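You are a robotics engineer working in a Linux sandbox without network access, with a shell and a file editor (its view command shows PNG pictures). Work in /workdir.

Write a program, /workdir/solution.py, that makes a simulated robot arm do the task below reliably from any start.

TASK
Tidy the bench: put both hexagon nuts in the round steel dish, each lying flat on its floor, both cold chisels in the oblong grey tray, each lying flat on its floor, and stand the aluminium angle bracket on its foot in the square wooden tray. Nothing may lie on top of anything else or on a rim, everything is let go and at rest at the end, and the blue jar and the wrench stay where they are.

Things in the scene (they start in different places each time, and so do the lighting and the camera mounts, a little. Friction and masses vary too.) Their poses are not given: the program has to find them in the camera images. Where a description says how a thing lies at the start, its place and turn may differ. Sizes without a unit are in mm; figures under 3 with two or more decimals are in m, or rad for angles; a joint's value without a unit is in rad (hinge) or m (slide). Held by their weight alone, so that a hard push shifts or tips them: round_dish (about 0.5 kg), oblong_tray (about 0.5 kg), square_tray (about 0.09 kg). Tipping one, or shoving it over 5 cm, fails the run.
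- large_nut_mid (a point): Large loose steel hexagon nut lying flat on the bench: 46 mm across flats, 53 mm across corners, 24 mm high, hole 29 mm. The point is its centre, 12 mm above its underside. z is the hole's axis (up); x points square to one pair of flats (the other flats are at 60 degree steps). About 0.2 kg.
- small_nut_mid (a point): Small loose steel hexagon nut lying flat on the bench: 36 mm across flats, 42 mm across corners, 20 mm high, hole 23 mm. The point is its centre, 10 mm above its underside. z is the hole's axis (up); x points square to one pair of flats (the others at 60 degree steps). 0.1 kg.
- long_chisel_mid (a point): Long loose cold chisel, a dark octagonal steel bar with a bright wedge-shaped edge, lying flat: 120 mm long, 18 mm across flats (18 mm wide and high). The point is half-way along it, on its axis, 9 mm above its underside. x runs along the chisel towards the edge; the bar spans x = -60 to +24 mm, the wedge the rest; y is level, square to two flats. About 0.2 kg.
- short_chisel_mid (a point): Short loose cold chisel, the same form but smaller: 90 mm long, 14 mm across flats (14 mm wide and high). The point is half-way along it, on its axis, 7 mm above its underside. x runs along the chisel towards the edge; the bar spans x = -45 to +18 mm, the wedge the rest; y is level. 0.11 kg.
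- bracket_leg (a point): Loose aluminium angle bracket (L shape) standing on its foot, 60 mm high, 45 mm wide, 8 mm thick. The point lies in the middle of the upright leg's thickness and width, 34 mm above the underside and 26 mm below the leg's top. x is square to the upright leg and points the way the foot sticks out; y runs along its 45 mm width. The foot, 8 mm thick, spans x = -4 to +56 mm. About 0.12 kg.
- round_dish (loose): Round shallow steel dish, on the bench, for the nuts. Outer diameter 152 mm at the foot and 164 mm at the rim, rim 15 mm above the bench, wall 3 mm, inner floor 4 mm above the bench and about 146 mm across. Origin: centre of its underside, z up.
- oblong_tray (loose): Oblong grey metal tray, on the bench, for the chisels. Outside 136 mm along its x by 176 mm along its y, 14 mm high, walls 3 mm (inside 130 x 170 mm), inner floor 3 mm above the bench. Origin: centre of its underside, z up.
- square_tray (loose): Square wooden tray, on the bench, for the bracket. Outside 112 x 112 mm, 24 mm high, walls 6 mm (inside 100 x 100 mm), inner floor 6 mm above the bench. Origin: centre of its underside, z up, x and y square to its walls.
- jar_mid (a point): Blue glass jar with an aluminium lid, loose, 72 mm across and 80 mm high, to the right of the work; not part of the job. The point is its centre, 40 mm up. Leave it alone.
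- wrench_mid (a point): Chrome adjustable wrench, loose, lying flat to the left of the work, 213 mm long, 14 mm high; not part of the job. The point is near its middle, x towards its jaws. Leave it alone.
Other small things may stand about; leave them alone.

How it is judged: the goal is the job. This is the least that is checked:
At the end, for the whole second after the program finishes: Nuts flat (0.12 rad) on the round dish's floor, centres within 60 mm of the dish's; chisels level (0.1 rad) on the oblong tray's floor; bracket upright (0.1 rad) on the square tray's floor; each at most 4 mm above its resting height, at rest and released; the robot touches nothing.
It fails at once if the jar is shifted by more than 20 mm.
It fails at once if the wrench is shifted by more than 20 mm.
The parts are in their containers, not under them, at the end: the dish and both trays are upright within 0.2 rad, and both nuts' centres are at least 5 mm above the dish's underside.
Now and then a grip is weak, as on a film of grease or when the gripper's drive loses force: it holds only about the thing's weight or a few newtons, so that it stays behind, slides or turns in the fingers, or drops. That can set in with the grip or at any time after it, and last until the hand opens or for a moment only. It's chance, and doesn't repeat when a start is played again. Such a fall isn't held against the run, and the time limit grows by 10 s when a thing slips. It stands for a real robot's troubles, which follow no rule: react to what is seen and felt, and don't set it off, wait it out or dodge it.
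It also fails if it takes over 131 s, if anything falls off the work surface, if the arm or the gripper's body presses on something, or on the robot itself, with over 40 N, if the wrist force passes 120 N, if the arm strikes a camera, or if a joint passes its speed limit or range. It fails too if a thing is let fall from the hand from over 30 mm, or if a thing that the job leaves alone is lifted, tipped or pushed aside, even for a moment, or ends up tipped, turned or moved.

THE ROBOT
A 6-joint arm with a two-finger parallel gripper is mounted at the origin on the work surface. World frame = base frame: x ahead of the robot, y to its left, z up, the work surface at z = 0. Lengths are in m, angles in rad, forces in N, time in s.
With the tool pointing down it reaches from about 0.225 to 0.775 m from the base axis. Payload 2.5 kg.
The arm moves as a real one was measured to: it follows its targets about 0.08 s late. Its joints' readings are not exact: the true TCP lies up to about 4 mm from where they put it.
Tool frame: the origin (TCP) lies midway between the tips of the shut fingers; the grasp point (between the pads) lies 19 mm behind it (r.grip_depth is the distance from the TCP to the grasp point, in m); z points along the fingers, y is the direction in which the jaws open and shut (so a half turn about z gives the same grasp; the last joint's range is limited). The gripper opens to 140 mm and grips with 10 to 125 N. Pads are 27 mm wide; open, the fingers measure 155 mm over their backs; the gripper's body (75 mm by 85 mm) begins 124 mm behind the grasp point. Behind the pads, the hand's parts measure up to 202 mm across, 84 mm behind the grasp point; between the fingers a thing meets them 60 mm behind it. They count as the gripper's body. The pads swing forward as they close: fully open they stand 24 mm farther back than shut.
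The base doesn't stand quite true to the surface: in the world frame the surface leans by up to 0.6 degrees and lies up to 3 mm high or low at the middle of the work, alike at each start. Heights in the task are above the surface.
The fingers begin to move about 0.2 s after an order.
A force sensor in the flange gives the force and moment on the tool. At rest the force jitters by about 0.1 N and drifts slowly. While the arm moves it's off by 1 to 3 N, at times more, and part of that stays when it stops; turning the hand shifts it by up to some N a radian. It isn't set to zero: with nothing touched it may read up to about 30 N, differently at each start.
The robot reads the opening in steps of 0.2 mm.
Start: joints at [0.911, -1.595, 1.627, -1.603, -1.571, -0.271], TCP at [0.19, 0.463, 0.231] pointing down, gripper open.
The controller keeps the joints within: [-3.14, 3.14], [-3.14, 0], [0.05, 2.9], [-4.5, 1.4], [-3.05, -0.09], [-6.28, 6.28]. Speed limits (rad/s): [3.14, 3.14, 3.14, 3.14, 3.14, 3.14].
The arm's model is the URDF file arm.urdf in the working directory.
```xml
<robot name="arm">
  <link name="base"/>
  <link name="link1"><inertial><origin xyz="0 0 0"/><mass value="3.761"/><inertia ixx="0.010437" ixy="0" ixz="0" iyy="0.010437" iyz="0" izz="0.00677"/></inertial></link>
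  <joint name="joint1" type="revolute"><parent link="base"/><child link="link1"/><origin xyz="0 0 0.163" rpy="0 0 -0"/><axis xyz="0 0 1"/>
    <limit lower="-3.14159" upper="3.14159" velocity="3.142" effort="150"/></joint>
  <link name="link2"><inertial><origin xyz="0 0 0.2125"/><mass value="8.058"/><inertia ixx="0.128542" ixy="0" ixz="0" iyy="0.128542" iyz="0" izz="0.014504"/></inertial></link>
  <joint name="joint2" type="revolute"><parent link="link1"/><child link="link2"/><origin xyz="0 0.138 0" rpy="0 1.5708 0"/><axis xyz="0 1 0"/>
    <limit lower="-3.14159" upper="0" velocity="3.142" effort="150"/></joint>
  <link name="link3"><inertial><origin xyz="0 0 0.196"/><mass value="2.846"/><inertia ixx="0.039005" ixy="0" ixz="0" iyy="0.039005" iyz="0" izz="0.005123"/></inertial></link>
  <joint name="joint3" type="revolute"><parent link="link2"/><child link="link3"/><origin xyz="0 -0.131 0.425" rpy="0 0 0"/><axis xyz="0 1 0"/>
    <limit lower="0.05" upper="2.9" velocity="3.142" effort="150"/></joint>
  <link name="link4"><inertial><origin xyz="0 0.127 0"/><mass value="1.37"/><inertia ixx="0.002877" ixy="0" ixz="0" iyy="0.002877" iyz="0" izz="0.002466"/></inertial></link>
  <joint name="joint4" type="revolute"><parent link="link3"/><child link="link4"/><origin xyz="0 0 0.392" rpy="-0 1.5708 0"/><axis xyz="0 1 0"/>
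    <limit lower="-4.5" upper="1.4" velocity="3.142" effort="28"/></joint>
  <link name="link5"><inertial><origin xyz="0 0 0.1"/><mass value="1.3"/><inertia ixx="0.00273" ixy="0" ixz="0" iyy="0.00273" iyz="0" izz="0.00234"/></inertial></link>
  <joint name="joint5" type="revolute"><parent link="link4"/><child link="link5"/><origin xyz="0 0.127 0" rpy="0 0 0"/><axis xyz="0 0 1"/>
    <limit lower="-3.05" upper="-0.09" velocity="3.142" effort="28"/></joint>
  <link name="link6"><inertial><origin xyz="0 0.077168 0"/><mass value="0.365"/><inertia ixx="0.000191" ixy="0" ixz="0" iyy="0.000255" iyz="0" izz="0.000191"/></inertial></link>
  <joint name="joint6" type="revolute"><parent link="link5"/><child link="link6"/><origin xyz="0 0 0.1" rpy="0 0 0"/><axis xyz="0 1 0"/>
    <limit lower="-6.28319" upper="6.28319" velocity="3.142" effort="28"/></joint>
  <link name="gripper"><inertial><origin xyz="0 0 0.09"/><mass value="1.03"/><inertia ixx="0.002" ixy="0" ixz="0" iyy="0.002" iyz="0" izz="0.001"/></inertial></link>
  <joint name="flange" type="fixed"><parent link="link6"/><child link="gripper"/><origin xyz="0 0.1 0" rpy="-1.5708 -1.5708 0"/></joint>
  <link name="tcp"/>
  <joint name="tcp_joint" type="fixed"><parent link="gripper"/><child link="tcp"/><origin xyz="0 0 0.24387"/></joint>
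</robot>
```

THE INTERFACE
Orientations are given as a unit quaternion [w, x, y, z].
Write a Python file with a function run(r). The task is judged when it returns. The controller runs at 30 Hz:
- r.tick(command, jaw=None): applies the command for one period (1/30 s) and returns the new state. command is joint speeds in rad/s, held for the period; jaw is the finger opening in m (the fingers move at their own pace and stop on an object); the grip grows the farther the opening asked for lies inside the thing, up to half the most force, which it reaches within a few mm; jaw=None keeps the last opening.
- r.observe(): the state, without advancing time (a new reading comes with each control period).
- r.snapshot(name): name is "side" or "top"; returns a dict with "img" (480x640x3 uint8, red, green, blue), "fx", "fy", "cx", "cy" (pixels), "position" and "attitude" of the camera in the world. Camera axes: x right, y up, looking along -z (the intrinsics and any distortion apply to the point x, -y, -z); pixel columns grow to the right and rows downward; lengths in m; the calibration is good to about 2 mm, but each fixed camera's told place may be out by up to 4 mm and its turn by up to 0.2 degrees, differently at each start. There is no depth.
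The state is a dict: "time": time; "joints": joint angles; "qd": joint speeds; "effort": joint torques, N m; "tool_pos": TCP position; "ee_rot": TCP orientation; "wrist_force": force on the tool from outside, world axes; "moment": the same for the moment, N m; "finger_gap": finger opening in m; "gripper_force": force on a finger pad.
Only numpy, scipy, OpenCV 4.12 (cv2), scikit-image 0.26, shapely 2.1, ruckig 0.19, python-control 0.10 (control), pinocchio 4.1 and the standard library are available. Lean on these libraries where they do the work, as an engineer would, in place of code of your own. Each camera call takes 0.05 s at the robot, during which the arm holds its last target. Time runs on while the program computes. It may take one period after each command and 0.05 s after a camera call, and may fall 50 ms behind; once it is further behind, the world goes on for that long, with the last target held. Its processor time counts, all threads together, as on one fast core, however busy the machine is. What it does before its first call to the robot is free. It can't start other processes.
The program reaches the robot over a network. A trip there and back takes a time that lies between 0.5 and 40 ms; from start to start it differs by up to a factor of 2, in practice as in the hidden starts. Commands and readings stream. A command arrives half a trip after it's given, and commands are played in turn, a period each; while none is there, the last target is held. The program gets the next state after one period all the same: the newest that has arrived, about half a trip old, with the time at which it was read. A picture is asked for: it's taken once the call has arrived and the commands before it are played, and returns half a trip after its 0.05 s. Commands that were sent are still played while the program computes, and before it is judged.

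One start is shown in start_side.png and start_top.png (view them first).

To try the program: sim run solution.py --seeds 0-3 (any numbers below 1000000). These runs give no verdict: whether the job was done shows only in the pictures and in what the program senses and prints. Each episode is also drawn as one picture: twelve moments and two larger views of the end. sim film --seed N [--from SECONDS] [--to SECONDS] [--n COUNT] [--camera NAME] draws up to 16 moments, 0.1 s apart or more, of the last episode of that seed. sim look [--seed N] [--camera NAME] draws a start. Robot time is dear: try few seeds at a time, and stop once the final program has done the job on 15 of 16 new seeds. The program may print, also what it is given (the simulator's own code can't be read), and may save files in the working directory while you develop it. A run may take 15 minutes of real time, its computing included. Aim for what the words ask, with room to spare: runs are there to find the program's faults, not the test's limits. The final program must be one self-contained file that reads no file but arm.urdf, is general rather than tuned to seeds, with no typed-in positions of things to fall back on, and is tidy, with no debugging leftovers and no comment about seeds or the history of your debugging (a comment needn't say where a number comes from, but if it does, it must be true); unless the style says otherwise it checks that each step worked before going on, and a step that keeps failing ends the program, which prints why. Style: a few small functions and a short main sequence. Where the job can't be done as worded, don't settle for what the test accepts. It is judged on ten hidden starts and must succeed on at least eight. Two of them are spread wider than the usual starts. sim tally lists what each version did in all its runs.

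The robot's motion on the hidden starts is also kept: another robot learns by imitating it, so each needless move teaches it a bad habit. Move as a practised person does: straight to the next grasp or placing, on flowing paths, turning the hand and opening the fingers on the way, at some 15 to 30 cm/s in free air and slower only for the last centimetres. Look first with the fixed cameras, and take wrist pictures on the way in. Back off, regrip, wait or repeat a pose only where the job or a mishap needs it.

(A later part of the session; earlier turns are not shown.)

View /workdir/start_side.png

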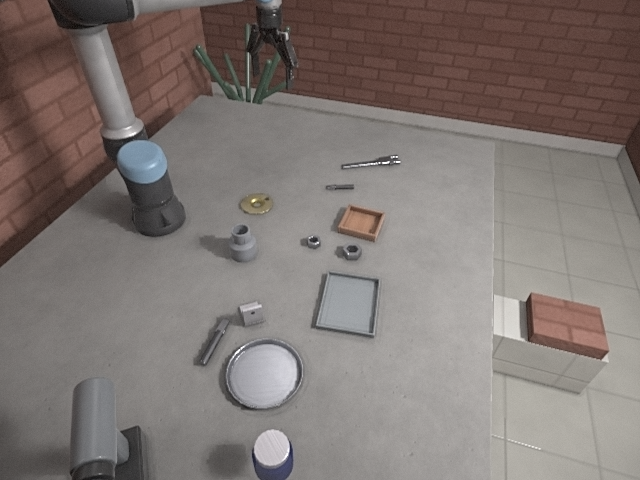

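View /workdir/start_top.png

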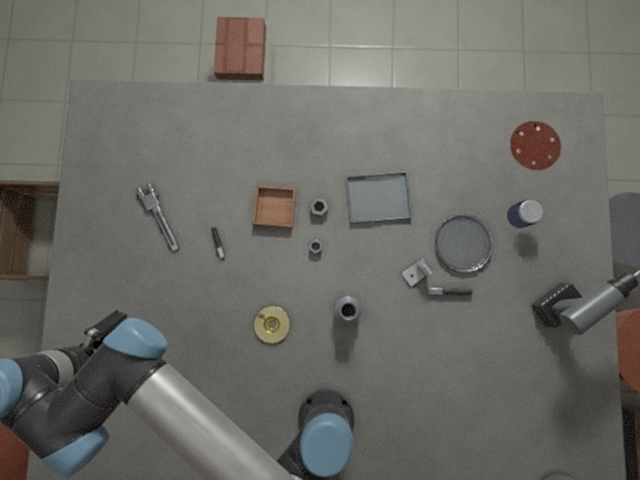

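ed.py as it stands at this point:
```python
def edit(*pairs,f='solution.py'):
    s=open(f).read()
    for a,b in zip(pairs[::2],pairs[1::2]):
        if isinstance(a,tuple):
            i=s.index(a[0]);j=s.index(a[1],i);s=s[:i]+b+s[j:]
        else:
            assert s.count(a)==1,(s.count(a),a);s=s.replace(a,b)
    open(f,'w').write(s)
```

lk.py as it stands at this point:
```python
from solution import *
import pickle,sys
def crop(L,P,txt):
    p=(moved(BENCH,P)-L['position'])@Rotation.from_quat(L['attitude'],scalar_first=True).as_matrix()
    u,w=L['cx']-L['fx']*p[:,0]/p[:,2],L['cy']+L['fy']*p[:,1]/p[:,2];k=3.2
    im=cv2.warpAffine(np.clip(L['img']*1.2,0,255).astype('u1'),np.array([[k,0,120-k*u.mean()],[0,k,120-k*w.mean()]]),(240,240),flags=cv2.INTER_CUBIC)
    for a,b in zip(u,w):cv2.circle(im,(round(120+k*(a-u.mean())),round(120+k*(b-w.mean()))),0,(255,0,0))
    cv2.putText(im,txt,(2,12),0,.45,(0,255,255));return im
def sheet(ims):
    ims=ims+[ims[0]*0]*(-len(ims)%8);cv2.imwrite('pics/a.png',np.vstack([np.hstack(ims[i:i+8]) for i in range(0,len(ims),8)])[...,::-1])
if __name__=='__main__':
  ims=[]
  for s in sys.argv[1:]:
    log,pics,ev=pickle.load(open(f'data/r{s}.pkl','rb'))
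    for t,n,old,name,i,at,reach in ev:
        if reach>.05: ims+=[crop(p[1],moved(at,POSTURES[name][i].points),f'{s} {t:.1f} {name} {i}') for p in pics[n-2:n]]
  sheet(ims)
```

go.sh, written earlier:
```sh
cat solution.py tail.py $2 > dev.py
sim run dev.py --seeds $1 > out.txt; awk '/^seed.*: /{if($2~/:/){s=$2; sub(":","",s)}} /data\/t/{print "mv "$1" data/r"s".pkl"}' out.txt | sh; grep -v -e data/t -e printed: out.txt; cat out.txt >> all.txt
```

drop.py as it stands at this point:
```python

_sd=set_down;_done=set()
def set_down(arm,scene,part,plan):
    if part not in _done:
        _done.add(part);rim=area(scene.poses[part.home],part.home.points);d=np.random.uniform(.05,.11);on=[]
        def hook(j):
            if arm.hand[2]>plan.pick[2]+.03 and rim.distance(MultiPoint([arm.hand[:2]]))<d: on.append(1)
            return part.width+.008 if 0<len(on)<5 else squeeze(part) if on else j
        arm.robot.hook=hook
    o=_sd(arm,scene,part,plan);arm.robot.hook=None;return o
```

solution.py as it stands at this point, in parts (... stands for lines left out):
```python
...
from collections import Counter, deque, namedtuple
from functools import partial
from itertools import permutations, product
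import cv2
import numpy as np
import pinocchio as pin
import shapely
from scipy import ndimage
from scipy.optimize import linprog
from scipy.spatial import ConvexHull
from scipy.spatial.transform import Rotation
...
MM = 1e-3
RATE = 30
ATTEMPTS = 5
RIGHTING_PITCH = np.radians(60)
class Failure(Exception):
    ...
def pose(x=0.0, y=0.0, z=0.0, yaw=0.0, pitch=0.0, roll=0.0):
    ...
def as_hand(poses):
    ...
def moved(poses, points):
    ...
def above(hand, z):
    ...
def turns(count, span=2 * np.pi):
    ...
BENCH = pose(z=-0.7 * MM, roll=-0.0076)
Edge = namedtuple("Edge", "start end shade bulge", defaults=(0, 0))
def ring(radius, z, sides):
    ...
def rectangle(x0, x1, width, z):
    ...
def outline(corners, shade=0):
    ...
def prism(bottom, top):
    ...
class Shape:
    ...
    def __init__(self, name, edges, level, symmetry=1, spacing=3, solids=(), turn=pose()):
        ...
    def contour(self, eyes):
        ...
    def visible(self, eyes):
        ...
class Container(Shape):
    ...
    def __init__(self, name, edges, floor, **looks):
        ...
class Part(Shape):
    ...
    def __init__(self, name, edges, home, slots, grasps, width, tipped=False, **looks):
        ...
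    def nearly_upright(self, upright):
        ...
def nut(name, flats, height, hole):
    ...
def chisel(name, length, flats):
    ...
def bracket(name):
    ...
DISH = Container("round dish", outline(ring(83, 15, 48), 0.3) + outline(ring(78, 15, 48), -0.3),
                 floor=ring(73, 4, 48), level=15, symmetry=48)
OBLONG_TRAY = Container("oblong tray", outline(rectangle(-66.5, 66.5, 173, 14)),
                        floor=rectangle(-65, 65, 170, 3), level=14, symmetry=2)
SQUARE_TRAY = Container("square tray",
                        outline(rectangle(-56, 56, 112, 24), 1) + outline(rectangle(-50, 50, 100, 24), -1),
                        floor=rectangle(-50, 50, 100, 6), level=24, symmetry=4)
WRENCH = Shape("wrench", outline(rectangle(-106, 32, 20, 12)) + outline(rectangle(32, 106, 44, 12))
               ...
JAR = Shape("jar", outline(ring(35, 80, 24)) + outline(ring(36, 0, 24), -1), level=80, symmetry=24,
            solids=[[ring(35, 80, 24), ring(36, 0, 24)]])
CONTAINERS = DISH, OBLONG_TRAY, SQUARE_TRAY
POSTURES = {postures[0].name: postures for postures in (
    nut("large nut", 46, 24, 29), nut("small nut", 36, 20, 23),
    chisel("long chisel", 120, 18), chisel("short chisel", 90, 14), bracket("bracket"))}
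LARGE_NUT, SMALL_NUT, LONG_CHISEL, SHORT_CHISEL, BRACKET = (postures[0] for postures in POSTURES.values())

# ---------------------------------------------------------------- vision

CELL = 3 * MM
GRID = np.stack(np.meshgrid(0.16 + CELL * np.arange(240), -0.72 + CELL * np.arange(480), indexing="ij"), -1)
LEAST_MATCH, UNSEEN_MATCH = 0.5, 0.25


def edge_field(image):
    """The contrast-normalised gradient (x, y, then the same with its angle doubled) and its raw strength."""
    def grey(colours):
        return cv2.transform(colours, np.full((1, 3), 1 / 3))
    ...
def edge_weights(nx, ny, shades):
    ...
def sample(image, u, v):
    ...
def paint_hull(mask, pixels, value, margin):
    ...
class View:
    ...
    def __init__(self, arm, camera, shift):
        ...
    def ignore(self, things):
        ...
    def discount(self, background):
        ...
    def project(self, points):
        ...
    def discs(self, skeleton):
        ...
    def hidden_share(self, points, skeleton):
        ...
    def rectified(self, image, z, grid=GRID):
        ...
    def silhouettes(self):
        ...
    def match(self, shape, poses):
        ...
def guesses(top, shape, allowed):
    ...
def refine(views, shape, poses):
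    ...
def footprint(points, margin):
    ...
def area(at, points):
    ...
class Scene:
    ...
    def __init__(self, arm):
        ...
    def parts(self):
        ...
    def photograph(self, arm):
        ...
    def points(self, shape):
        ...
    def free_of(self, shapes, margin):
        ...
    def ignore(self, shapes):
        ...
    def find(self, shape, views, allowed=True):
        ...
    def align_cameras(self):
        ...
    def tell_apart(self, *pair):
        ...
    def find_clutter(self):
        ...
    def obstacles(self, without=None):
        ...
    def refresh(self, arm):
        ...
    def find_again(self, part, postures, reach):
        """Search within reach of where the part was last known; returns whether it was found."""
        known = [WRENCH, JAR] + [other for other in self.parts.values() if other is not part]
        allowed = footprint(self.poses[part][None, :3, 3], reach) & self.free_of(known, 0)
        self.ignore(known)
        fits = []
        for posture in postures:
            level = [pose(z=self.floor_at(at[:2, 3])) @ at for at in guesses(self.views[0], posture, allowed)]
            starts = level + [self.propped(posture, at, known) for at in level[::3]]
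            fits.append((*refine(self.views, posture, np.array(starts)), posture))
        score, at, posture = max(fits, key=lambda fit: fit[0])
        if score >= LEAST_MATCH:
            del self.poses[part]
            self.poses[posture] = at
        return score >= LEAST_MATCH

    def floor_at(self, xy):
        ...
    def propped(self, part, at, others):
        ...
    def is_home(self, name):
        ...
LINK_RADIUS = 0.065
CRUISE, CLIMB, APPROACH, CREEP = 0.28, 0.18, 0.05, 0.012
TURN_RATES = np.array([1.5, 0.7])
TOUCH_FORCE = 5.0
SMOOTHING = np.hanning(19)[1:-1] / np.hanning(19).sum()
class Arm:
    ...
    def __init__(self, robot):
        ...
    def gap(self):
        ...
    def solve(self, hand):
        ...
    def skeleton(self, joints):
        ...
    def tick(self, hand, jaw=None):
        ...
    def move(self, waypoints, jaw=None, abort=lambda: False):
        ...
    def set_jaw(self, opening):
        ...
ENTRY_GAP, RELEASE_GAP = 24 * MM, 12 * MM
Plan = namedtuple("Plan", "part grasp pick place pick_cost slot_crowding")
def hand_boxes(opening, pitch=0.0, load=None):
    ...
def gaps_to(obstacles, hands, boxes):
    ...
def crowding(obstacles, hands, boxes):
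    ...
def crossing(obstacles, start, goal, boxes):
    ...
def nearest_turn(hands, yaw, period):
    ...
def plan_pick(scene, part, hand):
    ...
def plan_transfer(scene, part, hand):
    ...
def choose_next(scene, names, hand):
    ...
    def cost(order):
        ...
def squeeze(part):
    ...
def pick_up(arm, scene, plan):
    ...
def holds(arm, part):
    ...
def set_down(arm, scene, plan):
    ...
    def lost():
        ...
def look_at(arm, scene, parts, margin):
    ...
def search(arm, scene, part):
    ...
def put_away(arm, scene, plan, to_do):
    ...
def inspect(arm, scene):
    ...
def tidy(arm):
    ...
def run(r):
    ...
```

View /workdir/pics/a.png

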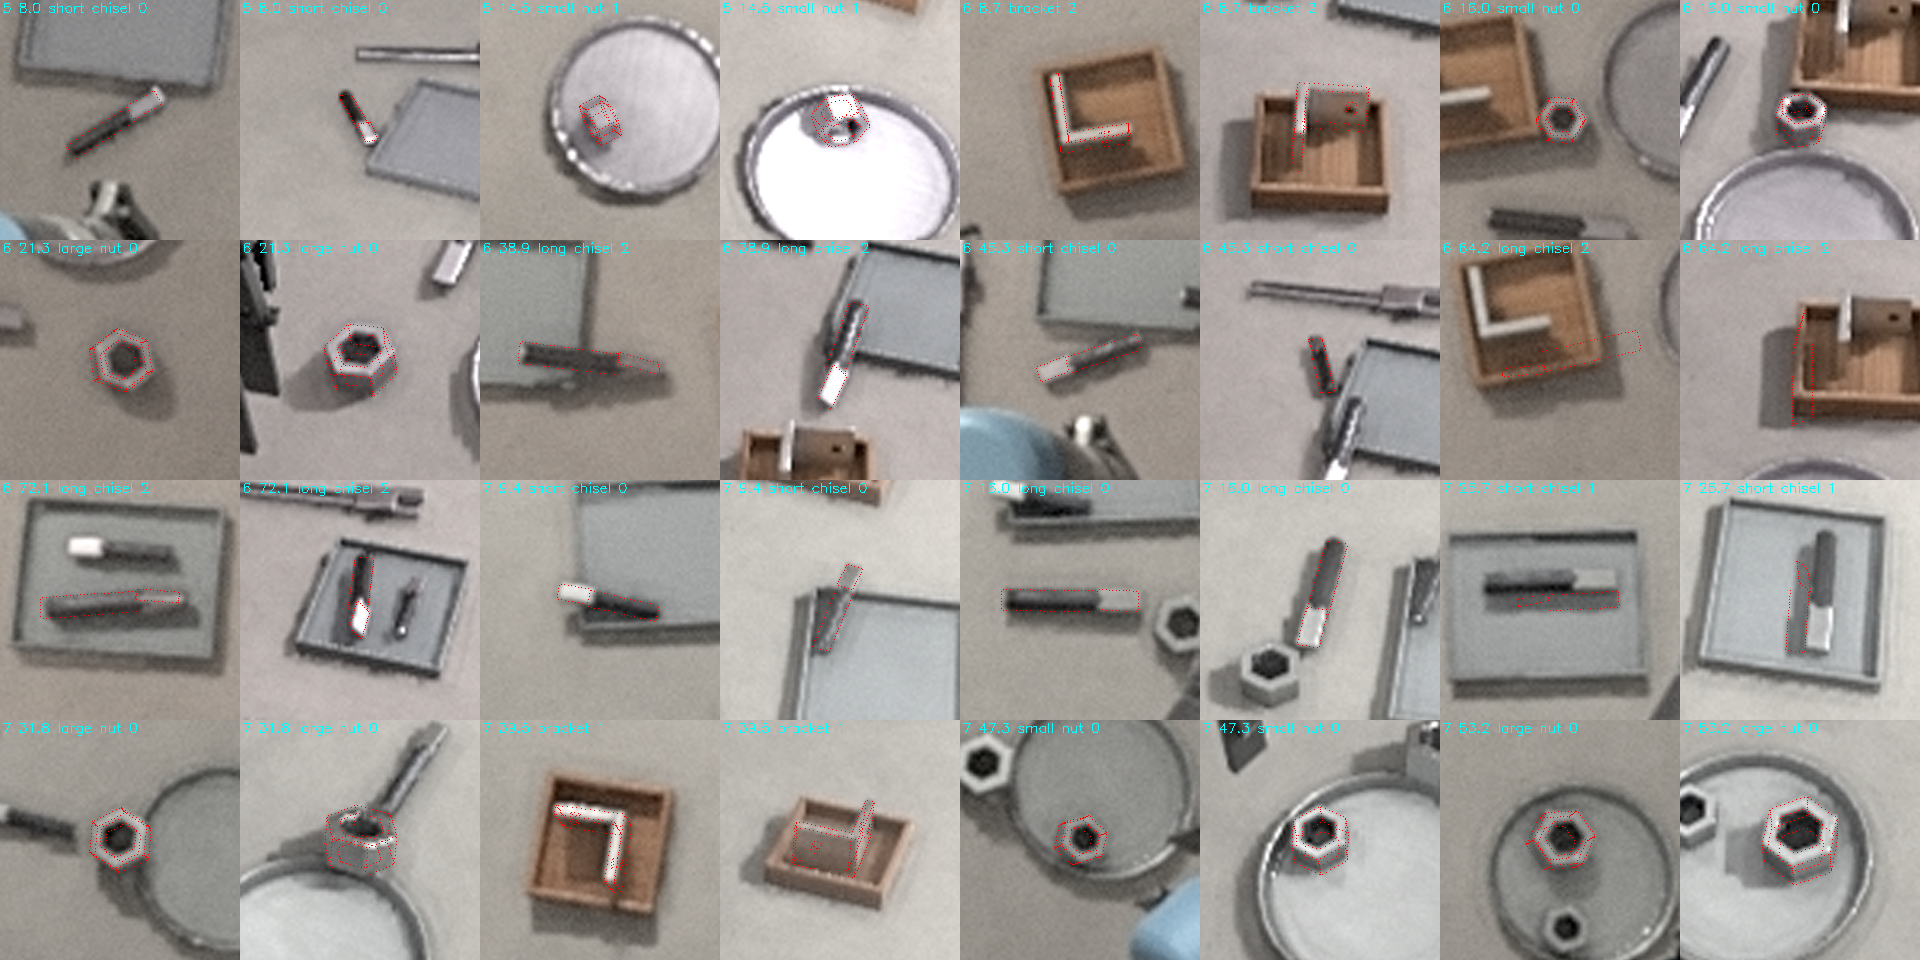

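```bash
cd /workdir; python3 - <<'E'
from ed import edit
edit("LEAST_MATCH, UNSEEN_MATCH = 0.5, 0.25","LEAST_MATCH, LEAST_REMATCH = 0.5, 0.6\nUNSEEN_MATCH = 0.25","        if score >= LEAST_MATCH:","        if score >= LEAST_REMATCH:","return score >= LEAST_MATCH","return score >= LEAST_REMATCH")
edit("def set_down(arm,scene,part,plan):\n","def set_down(arm,scene,plan):\n    part=plan.part\n","_sd(arm,scene,part,plan)","_sd(arm,scene,plan)","_done=set()","_done=set();VERB=1",f='drop.py')
E
sh go.sh 4-7 drop.py | grep -v "Not sure" && python3 lk.py 4 5 6 7
```

View /workdir/pics/a.png

```text
seed 4: stopped at 5.13 s: the program stopped with an error, or used up its computing time (5.13 s, 1.59 s of it while the program computed)
  peaks (forces smoothed over 0.04 s; joint_speed as a share of its limit): {'wrist_N': 8.46, 'joint_speed': 0.19}
    Traceback (most recent call last):
      File "/workdir/dev.py", line 808, in run
        try:_run(s)
            ~~~~^^^
      File "/workdir/dev.py", line 767, in run
        tidy(Arm(r))
        ~~~~^^^^^^^^
      File "/workdir/dev.py", line 759, in tidy
        if put_away(arm, scene, plan, to_do):
           ~~~~~~~~^^^^^^^^^^^^^^^^^^^^^^^^^
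      File "/workdir/dev.py", line 734, in put_away
        if pick_up(arm, scene, plan) and set_down(arm, scene, plan) and not part.tipped:
                                         ~~~~~~~~^^^^^^^^^^^^^^^^^^
      File "/workdir/dev.py", line 821, in set_down
        o=_sd(arm,scene,plan);arm.robot.hook=None;return o
      File "/workdir/dev.py", line 787, in g
        n=len(SPY.log);o=f(arm,scene,plan);L=[l[2] for l in SPY.log[n:-9]]
                         ~^^^^^^^^^^^^^^^^
      File "/workdir/dev.py", line 699, in set_down
        touched = arm.move(way + [(entry, CLIMB), (near, APPROACH), (deepest, CREEP)], abort=lost)
      File "/workdir/dev.py", line 554, in move
        self.tick(SMOOTHING @ window, jaw if step >= jaw_step else None)
        ~~~~~~~~~^^^^^^^^^^^^^^^^^^^^^^^^^^^^^^^^^^^^^^^^^^^^^^^^^^^^^^^
      File "/workdir/dev.py", line 533, in tick
        self.state = self.robot.tick((joints - self.joints) * RATE, jaw)
                     ~~~~~~~~~~~~~~~^^^^^^^^^^^^^^^^^^^^^^^^^^^^^^^^^^^^
      File "/workdir/dev.py", line 782, in tick
        if s.hook: j=s.hook(j)
                     ~~~~~~^^^
      File "/workdir/dev.py", line 818, in hook
        if arm.hand[2]>plan.pick[2]+.03 and rim.distance(MultiPoint([arm.hand[:2]]))<d: on.append(1)
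                                                         ^^^^^^^^^^
    NameError: name 'MultiPoint' is not defined
    4.6 pick_up small nut True gap 32.6 dz 0.0 cost 0.00 0.00 
seed 5: stopped at 4.81 s: the program stopped with an error, or used up its computing time (4.81 s, 1.44 s of it while the program computed)
  peaks (forces smoothed over 0.04 s; joint_speed as a share of its limit): {'wrist_N': 5.67, 'joint_speed': 0.51}
    Traceback (most recent call last):
      File "/workdir/dev.py", line 808, in run
        try:_run(s)
            ~~~~^^^
      File "/workdir/dev.py", line 767, in run
        tidy(Arm(r))
        ~~~~^^^^^^^^
      File "/workdir/dev.py", line 759, in tidy
        if put_away(arm, scene, plan, to_do):
           ~~~~~~~~^^^^^^^^^^^^^^^^^^^^^^^^^
      File "/workdir/dev.py", line 734, in put_away
        if pick_up(arm, scene, plan) and set_down(arm, scene, plan) and not part.tipped:
                                         ~~~~~~~~^^^^^^^^^^^^^^^^^^
      File "/workdir/dev.py", line 821, in set_down
        o=_sd(arm,scene,plan);arm.robot.hook=None;return o
      File "/workdir/dev.py", line 787, in g
        n=len(SPY.log);o=f(arm,scene,plan);L=[l[2] for l in SPY.log[n:-9]]
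                         ~^^^^^^^^^^^^^^^^
      File "/workdir/dev.py", line 699, in set_down
        touched = arm.move(way + [(entry, CLIMB), (near, APPROACH), (deepest, CREEP)], abort=lost)
      File "/workdir/dev.py", line 554, in move
        self.tick(SMOOTHING @ window, jaw if step >= jaw_step else None)
        ~~~~~~~~~^^^^^^^^^^^^^^^^^^^^^^^^^^^^^^^^^^^^^^^^^^^^^^^^^^^^^^^
      File "/workdir/dev.py", line 533, in tick
        self.state = self.robot.tick((joints - self.joints) * RATE, jaw)
                     ~~~~~~~~~~~~~~~^^^^^^^^^^^^^^^^^^^^^^^^^^^^^^^^^^^^
      File "/workdir/dev.py", line 782, in tick
        if s.hook: j=s.hook(j)
                     ~~~~~~^^^
      File "/workdir/dev.py", line 818, in hook
        if arm.hand[2]>plan.pick[2]+.03 and rim.distance(MultiPoint([arm.hand[:2]]))<d: on.append(1)
                                                         ^^^^^^^^^^
    NameError: name 'MultiPoint' is not defined
    4.3 pick_up short chisel True gap 9.7 dz 0.0 cost 0.03 0.00 
seed 6: stopped at 5.92 s: the program stopped with an error, or used up its computing time (5.92 s, 1.45 s of it while the program computed)
  peaks (forces smoothed over 0.04 s; joint_speed as a share of its limit): {'wrist_N': 4.73, 'joint_speed': 0.21}
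    Traceback (most recent call last):
      File "/workdir/dev.py", line 808, in run
        try:_run(s)
            ~~~~^^^
      File "/workdir/dev.py", line 767, in run
        tidy(Arm(r))
        ~~~~^^^^^^^^
      File "/workdir/dev.py", line 759, in tidy
        if put_away(arm, scene, plan, to_do):
           ~~~~~~~~^^^^^^^^^^^^^^^^^^^^^^^^^
      File "/workdir/dev.py", line 734, in put_away
        if pick_up(arm, scene, plan) and set_down(arm, scene, plan) and not part.tipped:
                                         ~~~~~~~~^^^^^^^^^^^^^^^^^^
      File "/workdir/dev.py", line 821, in set_down
        o=_sd(arm,scene,plan);arm.robot.hook=None;return o
      File "/workdir/dev.py", line 787, in g
        n=len(SPY.log);o=f(arm,scene,plan);L=[l[2] for l in SPY.log[n:-9]]
                         ~^^^^^^^^^^^^^^^^
      File "/workdir/dev.py", line 699, in set_down
        touched = arm.move(way + [(entry, CLIMB), (near, APPROACH), (deepest, CREEP)], abort=lost)
      File "/workdir/dev.py", line 554, in move
        self.tick(SMOOTHING @ window, jaw if step >= jaw_step else None)
        ~~~~~~~~~^^^^^^^^^^^^^^^^^^^^^^^^^^^^^^^^^^^^^^^^^^^^^^^^^^^^^^^
      File "/workdir/dev.py", line 533, in tick
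        self.state = self.robot.tick((joints - self.joints) * RATE, jaw)
                     ~~~~~~~~~~~~~~~^^^^^^^^^^^^^^^^^^^^^^^^^^^^^^^^^^^^
      File "/workdir/dev.py", line 782, in tick
        if s.hook: j=s.hook(j)
                     ~~~~~~^^^
      File "/workdir/dev.py", line 818, in hook
        if arm.hand[2]>plan.pick[2]+.03 and rim.distance(MultiPoint([arm.hand[:2]]))<d: on.append(1)
                                                         ^^^^^^^^^^
    NameError: name 'MultiPoint' is not defined
    5.5 pick_up bracket True gap 6.1 dz 0.0 cost 0.02 0.00 
seed 7: stopped at 5.08 s: the program stopped with an error, or used up its computing time (5.08 s, 1.48 s of it while the program computed)
  peaks (forces smoothed over 0.04 s; joint_speed as a share of its limit): {'wrist_N': 5.15, 'joint_speed': 0.13}
    Traceback (most recent call last):
      File "/workdir/dev.py", line 808, in run
        try:_run(s)
            ~~~~^^^
      File "/workdir/dev.py", line 767, in run
        tidy(Arm(r))
        ~~~~^^^^^^^^
      File "/workdir/dev.py", line 759, in tidy
        if put_away(arm, scene, plan, to_do):
           ~~~~~~~~^^^^^^^^^^^^^^^^^^^^^^^^^
      File "/workdir/dev.py", line 734, in put_away
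        if pick_up(arm, scene, plan) and set_down(arm, scene, plan) and not part.tipped:
                                         ~~~~~~~~^^^^^^^^^^^^^^^^^^
      File "/workdir/dev.py", line 821, in set_down
        o=_sd(arm,scene,plan);arm.robot.hook=None;return o
      File "/workdir/dev.py", line 787, in g
        n=len(SPY.log);o=f(arm,scene,plan);L=[l[2] for l in SPY.log[n:-9]]
                         ~^^^^^^^^^^^^^^^^
      File "/workdir/dev.py", line 699, in set_down
        touched = arm.move(way + [(entry, CLIMB), (near, APPROACH), (deepest, CREEP)], abort=lost)
      File "/workdir/dev.py", line 554, in move
        self.tick(SMOOTHING @ window, jaw if step >= jaw_step else None)
        ~~~~~~~~~^^^^^^^^^^^^^^^^^^^^^^^^^^^^^^^^^^^^^^^^^^^^^^^^^^^^^^^
      File "/workdir/dev.py", line 533, in tick
        self.state = self.robot.tick((joints - self.joints) * RATE, jaw)
                     ~~~~~~~~~~~~~~~^^^^^^^^^^^^^^^^^^^^^^^^^^^^^^^^^^^^
      File "/workdir/dev.py", line 782, in tick
        if s.hook: j=s.hook(j)
                     ~~~~~~^^^
      File "/workdir/dev.py", line 818, in hook
        if arm.hand[2]>plan.pick[2]+.03 and rim.distance(MultiPoint([arm.hand[:2]]))<d: on.append(1)
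                                                         ^^^^^^^^^^
    NameError: name 'MultiPoint' is not defined
    4.6 pick_up short chisel True gap 9.5 dz 0.0 cost 0.01 0.00 
seed 4 drawn, picture: /workdir/pics/film_81_4.png
seed 5 drawn, picture: /workdir/pics/film_81_5.png
seed 6 drawn, picture: /workdir/pics/film_81_6.png
seed 7 drawn, picture: /workdir/pics/film_81_7.png
4 run
Traceback (most recent call last):
  File "/workdir/lk.py", line 17, in <module>
    sheet(ims)
    ~~~~~^^^^^
  File "/workdir/lk.py", line 10, in sheet
    ims=ims+[ims[0]*0]*(-len(ims)%8);cv2.imwrite('pics/a.png',np.vstack([np.hstack(ims[i:i+8]) for i in range(0,len(ims),8)])[...,::-1])
             ~~~^^^
IndexError: list index out of range
```

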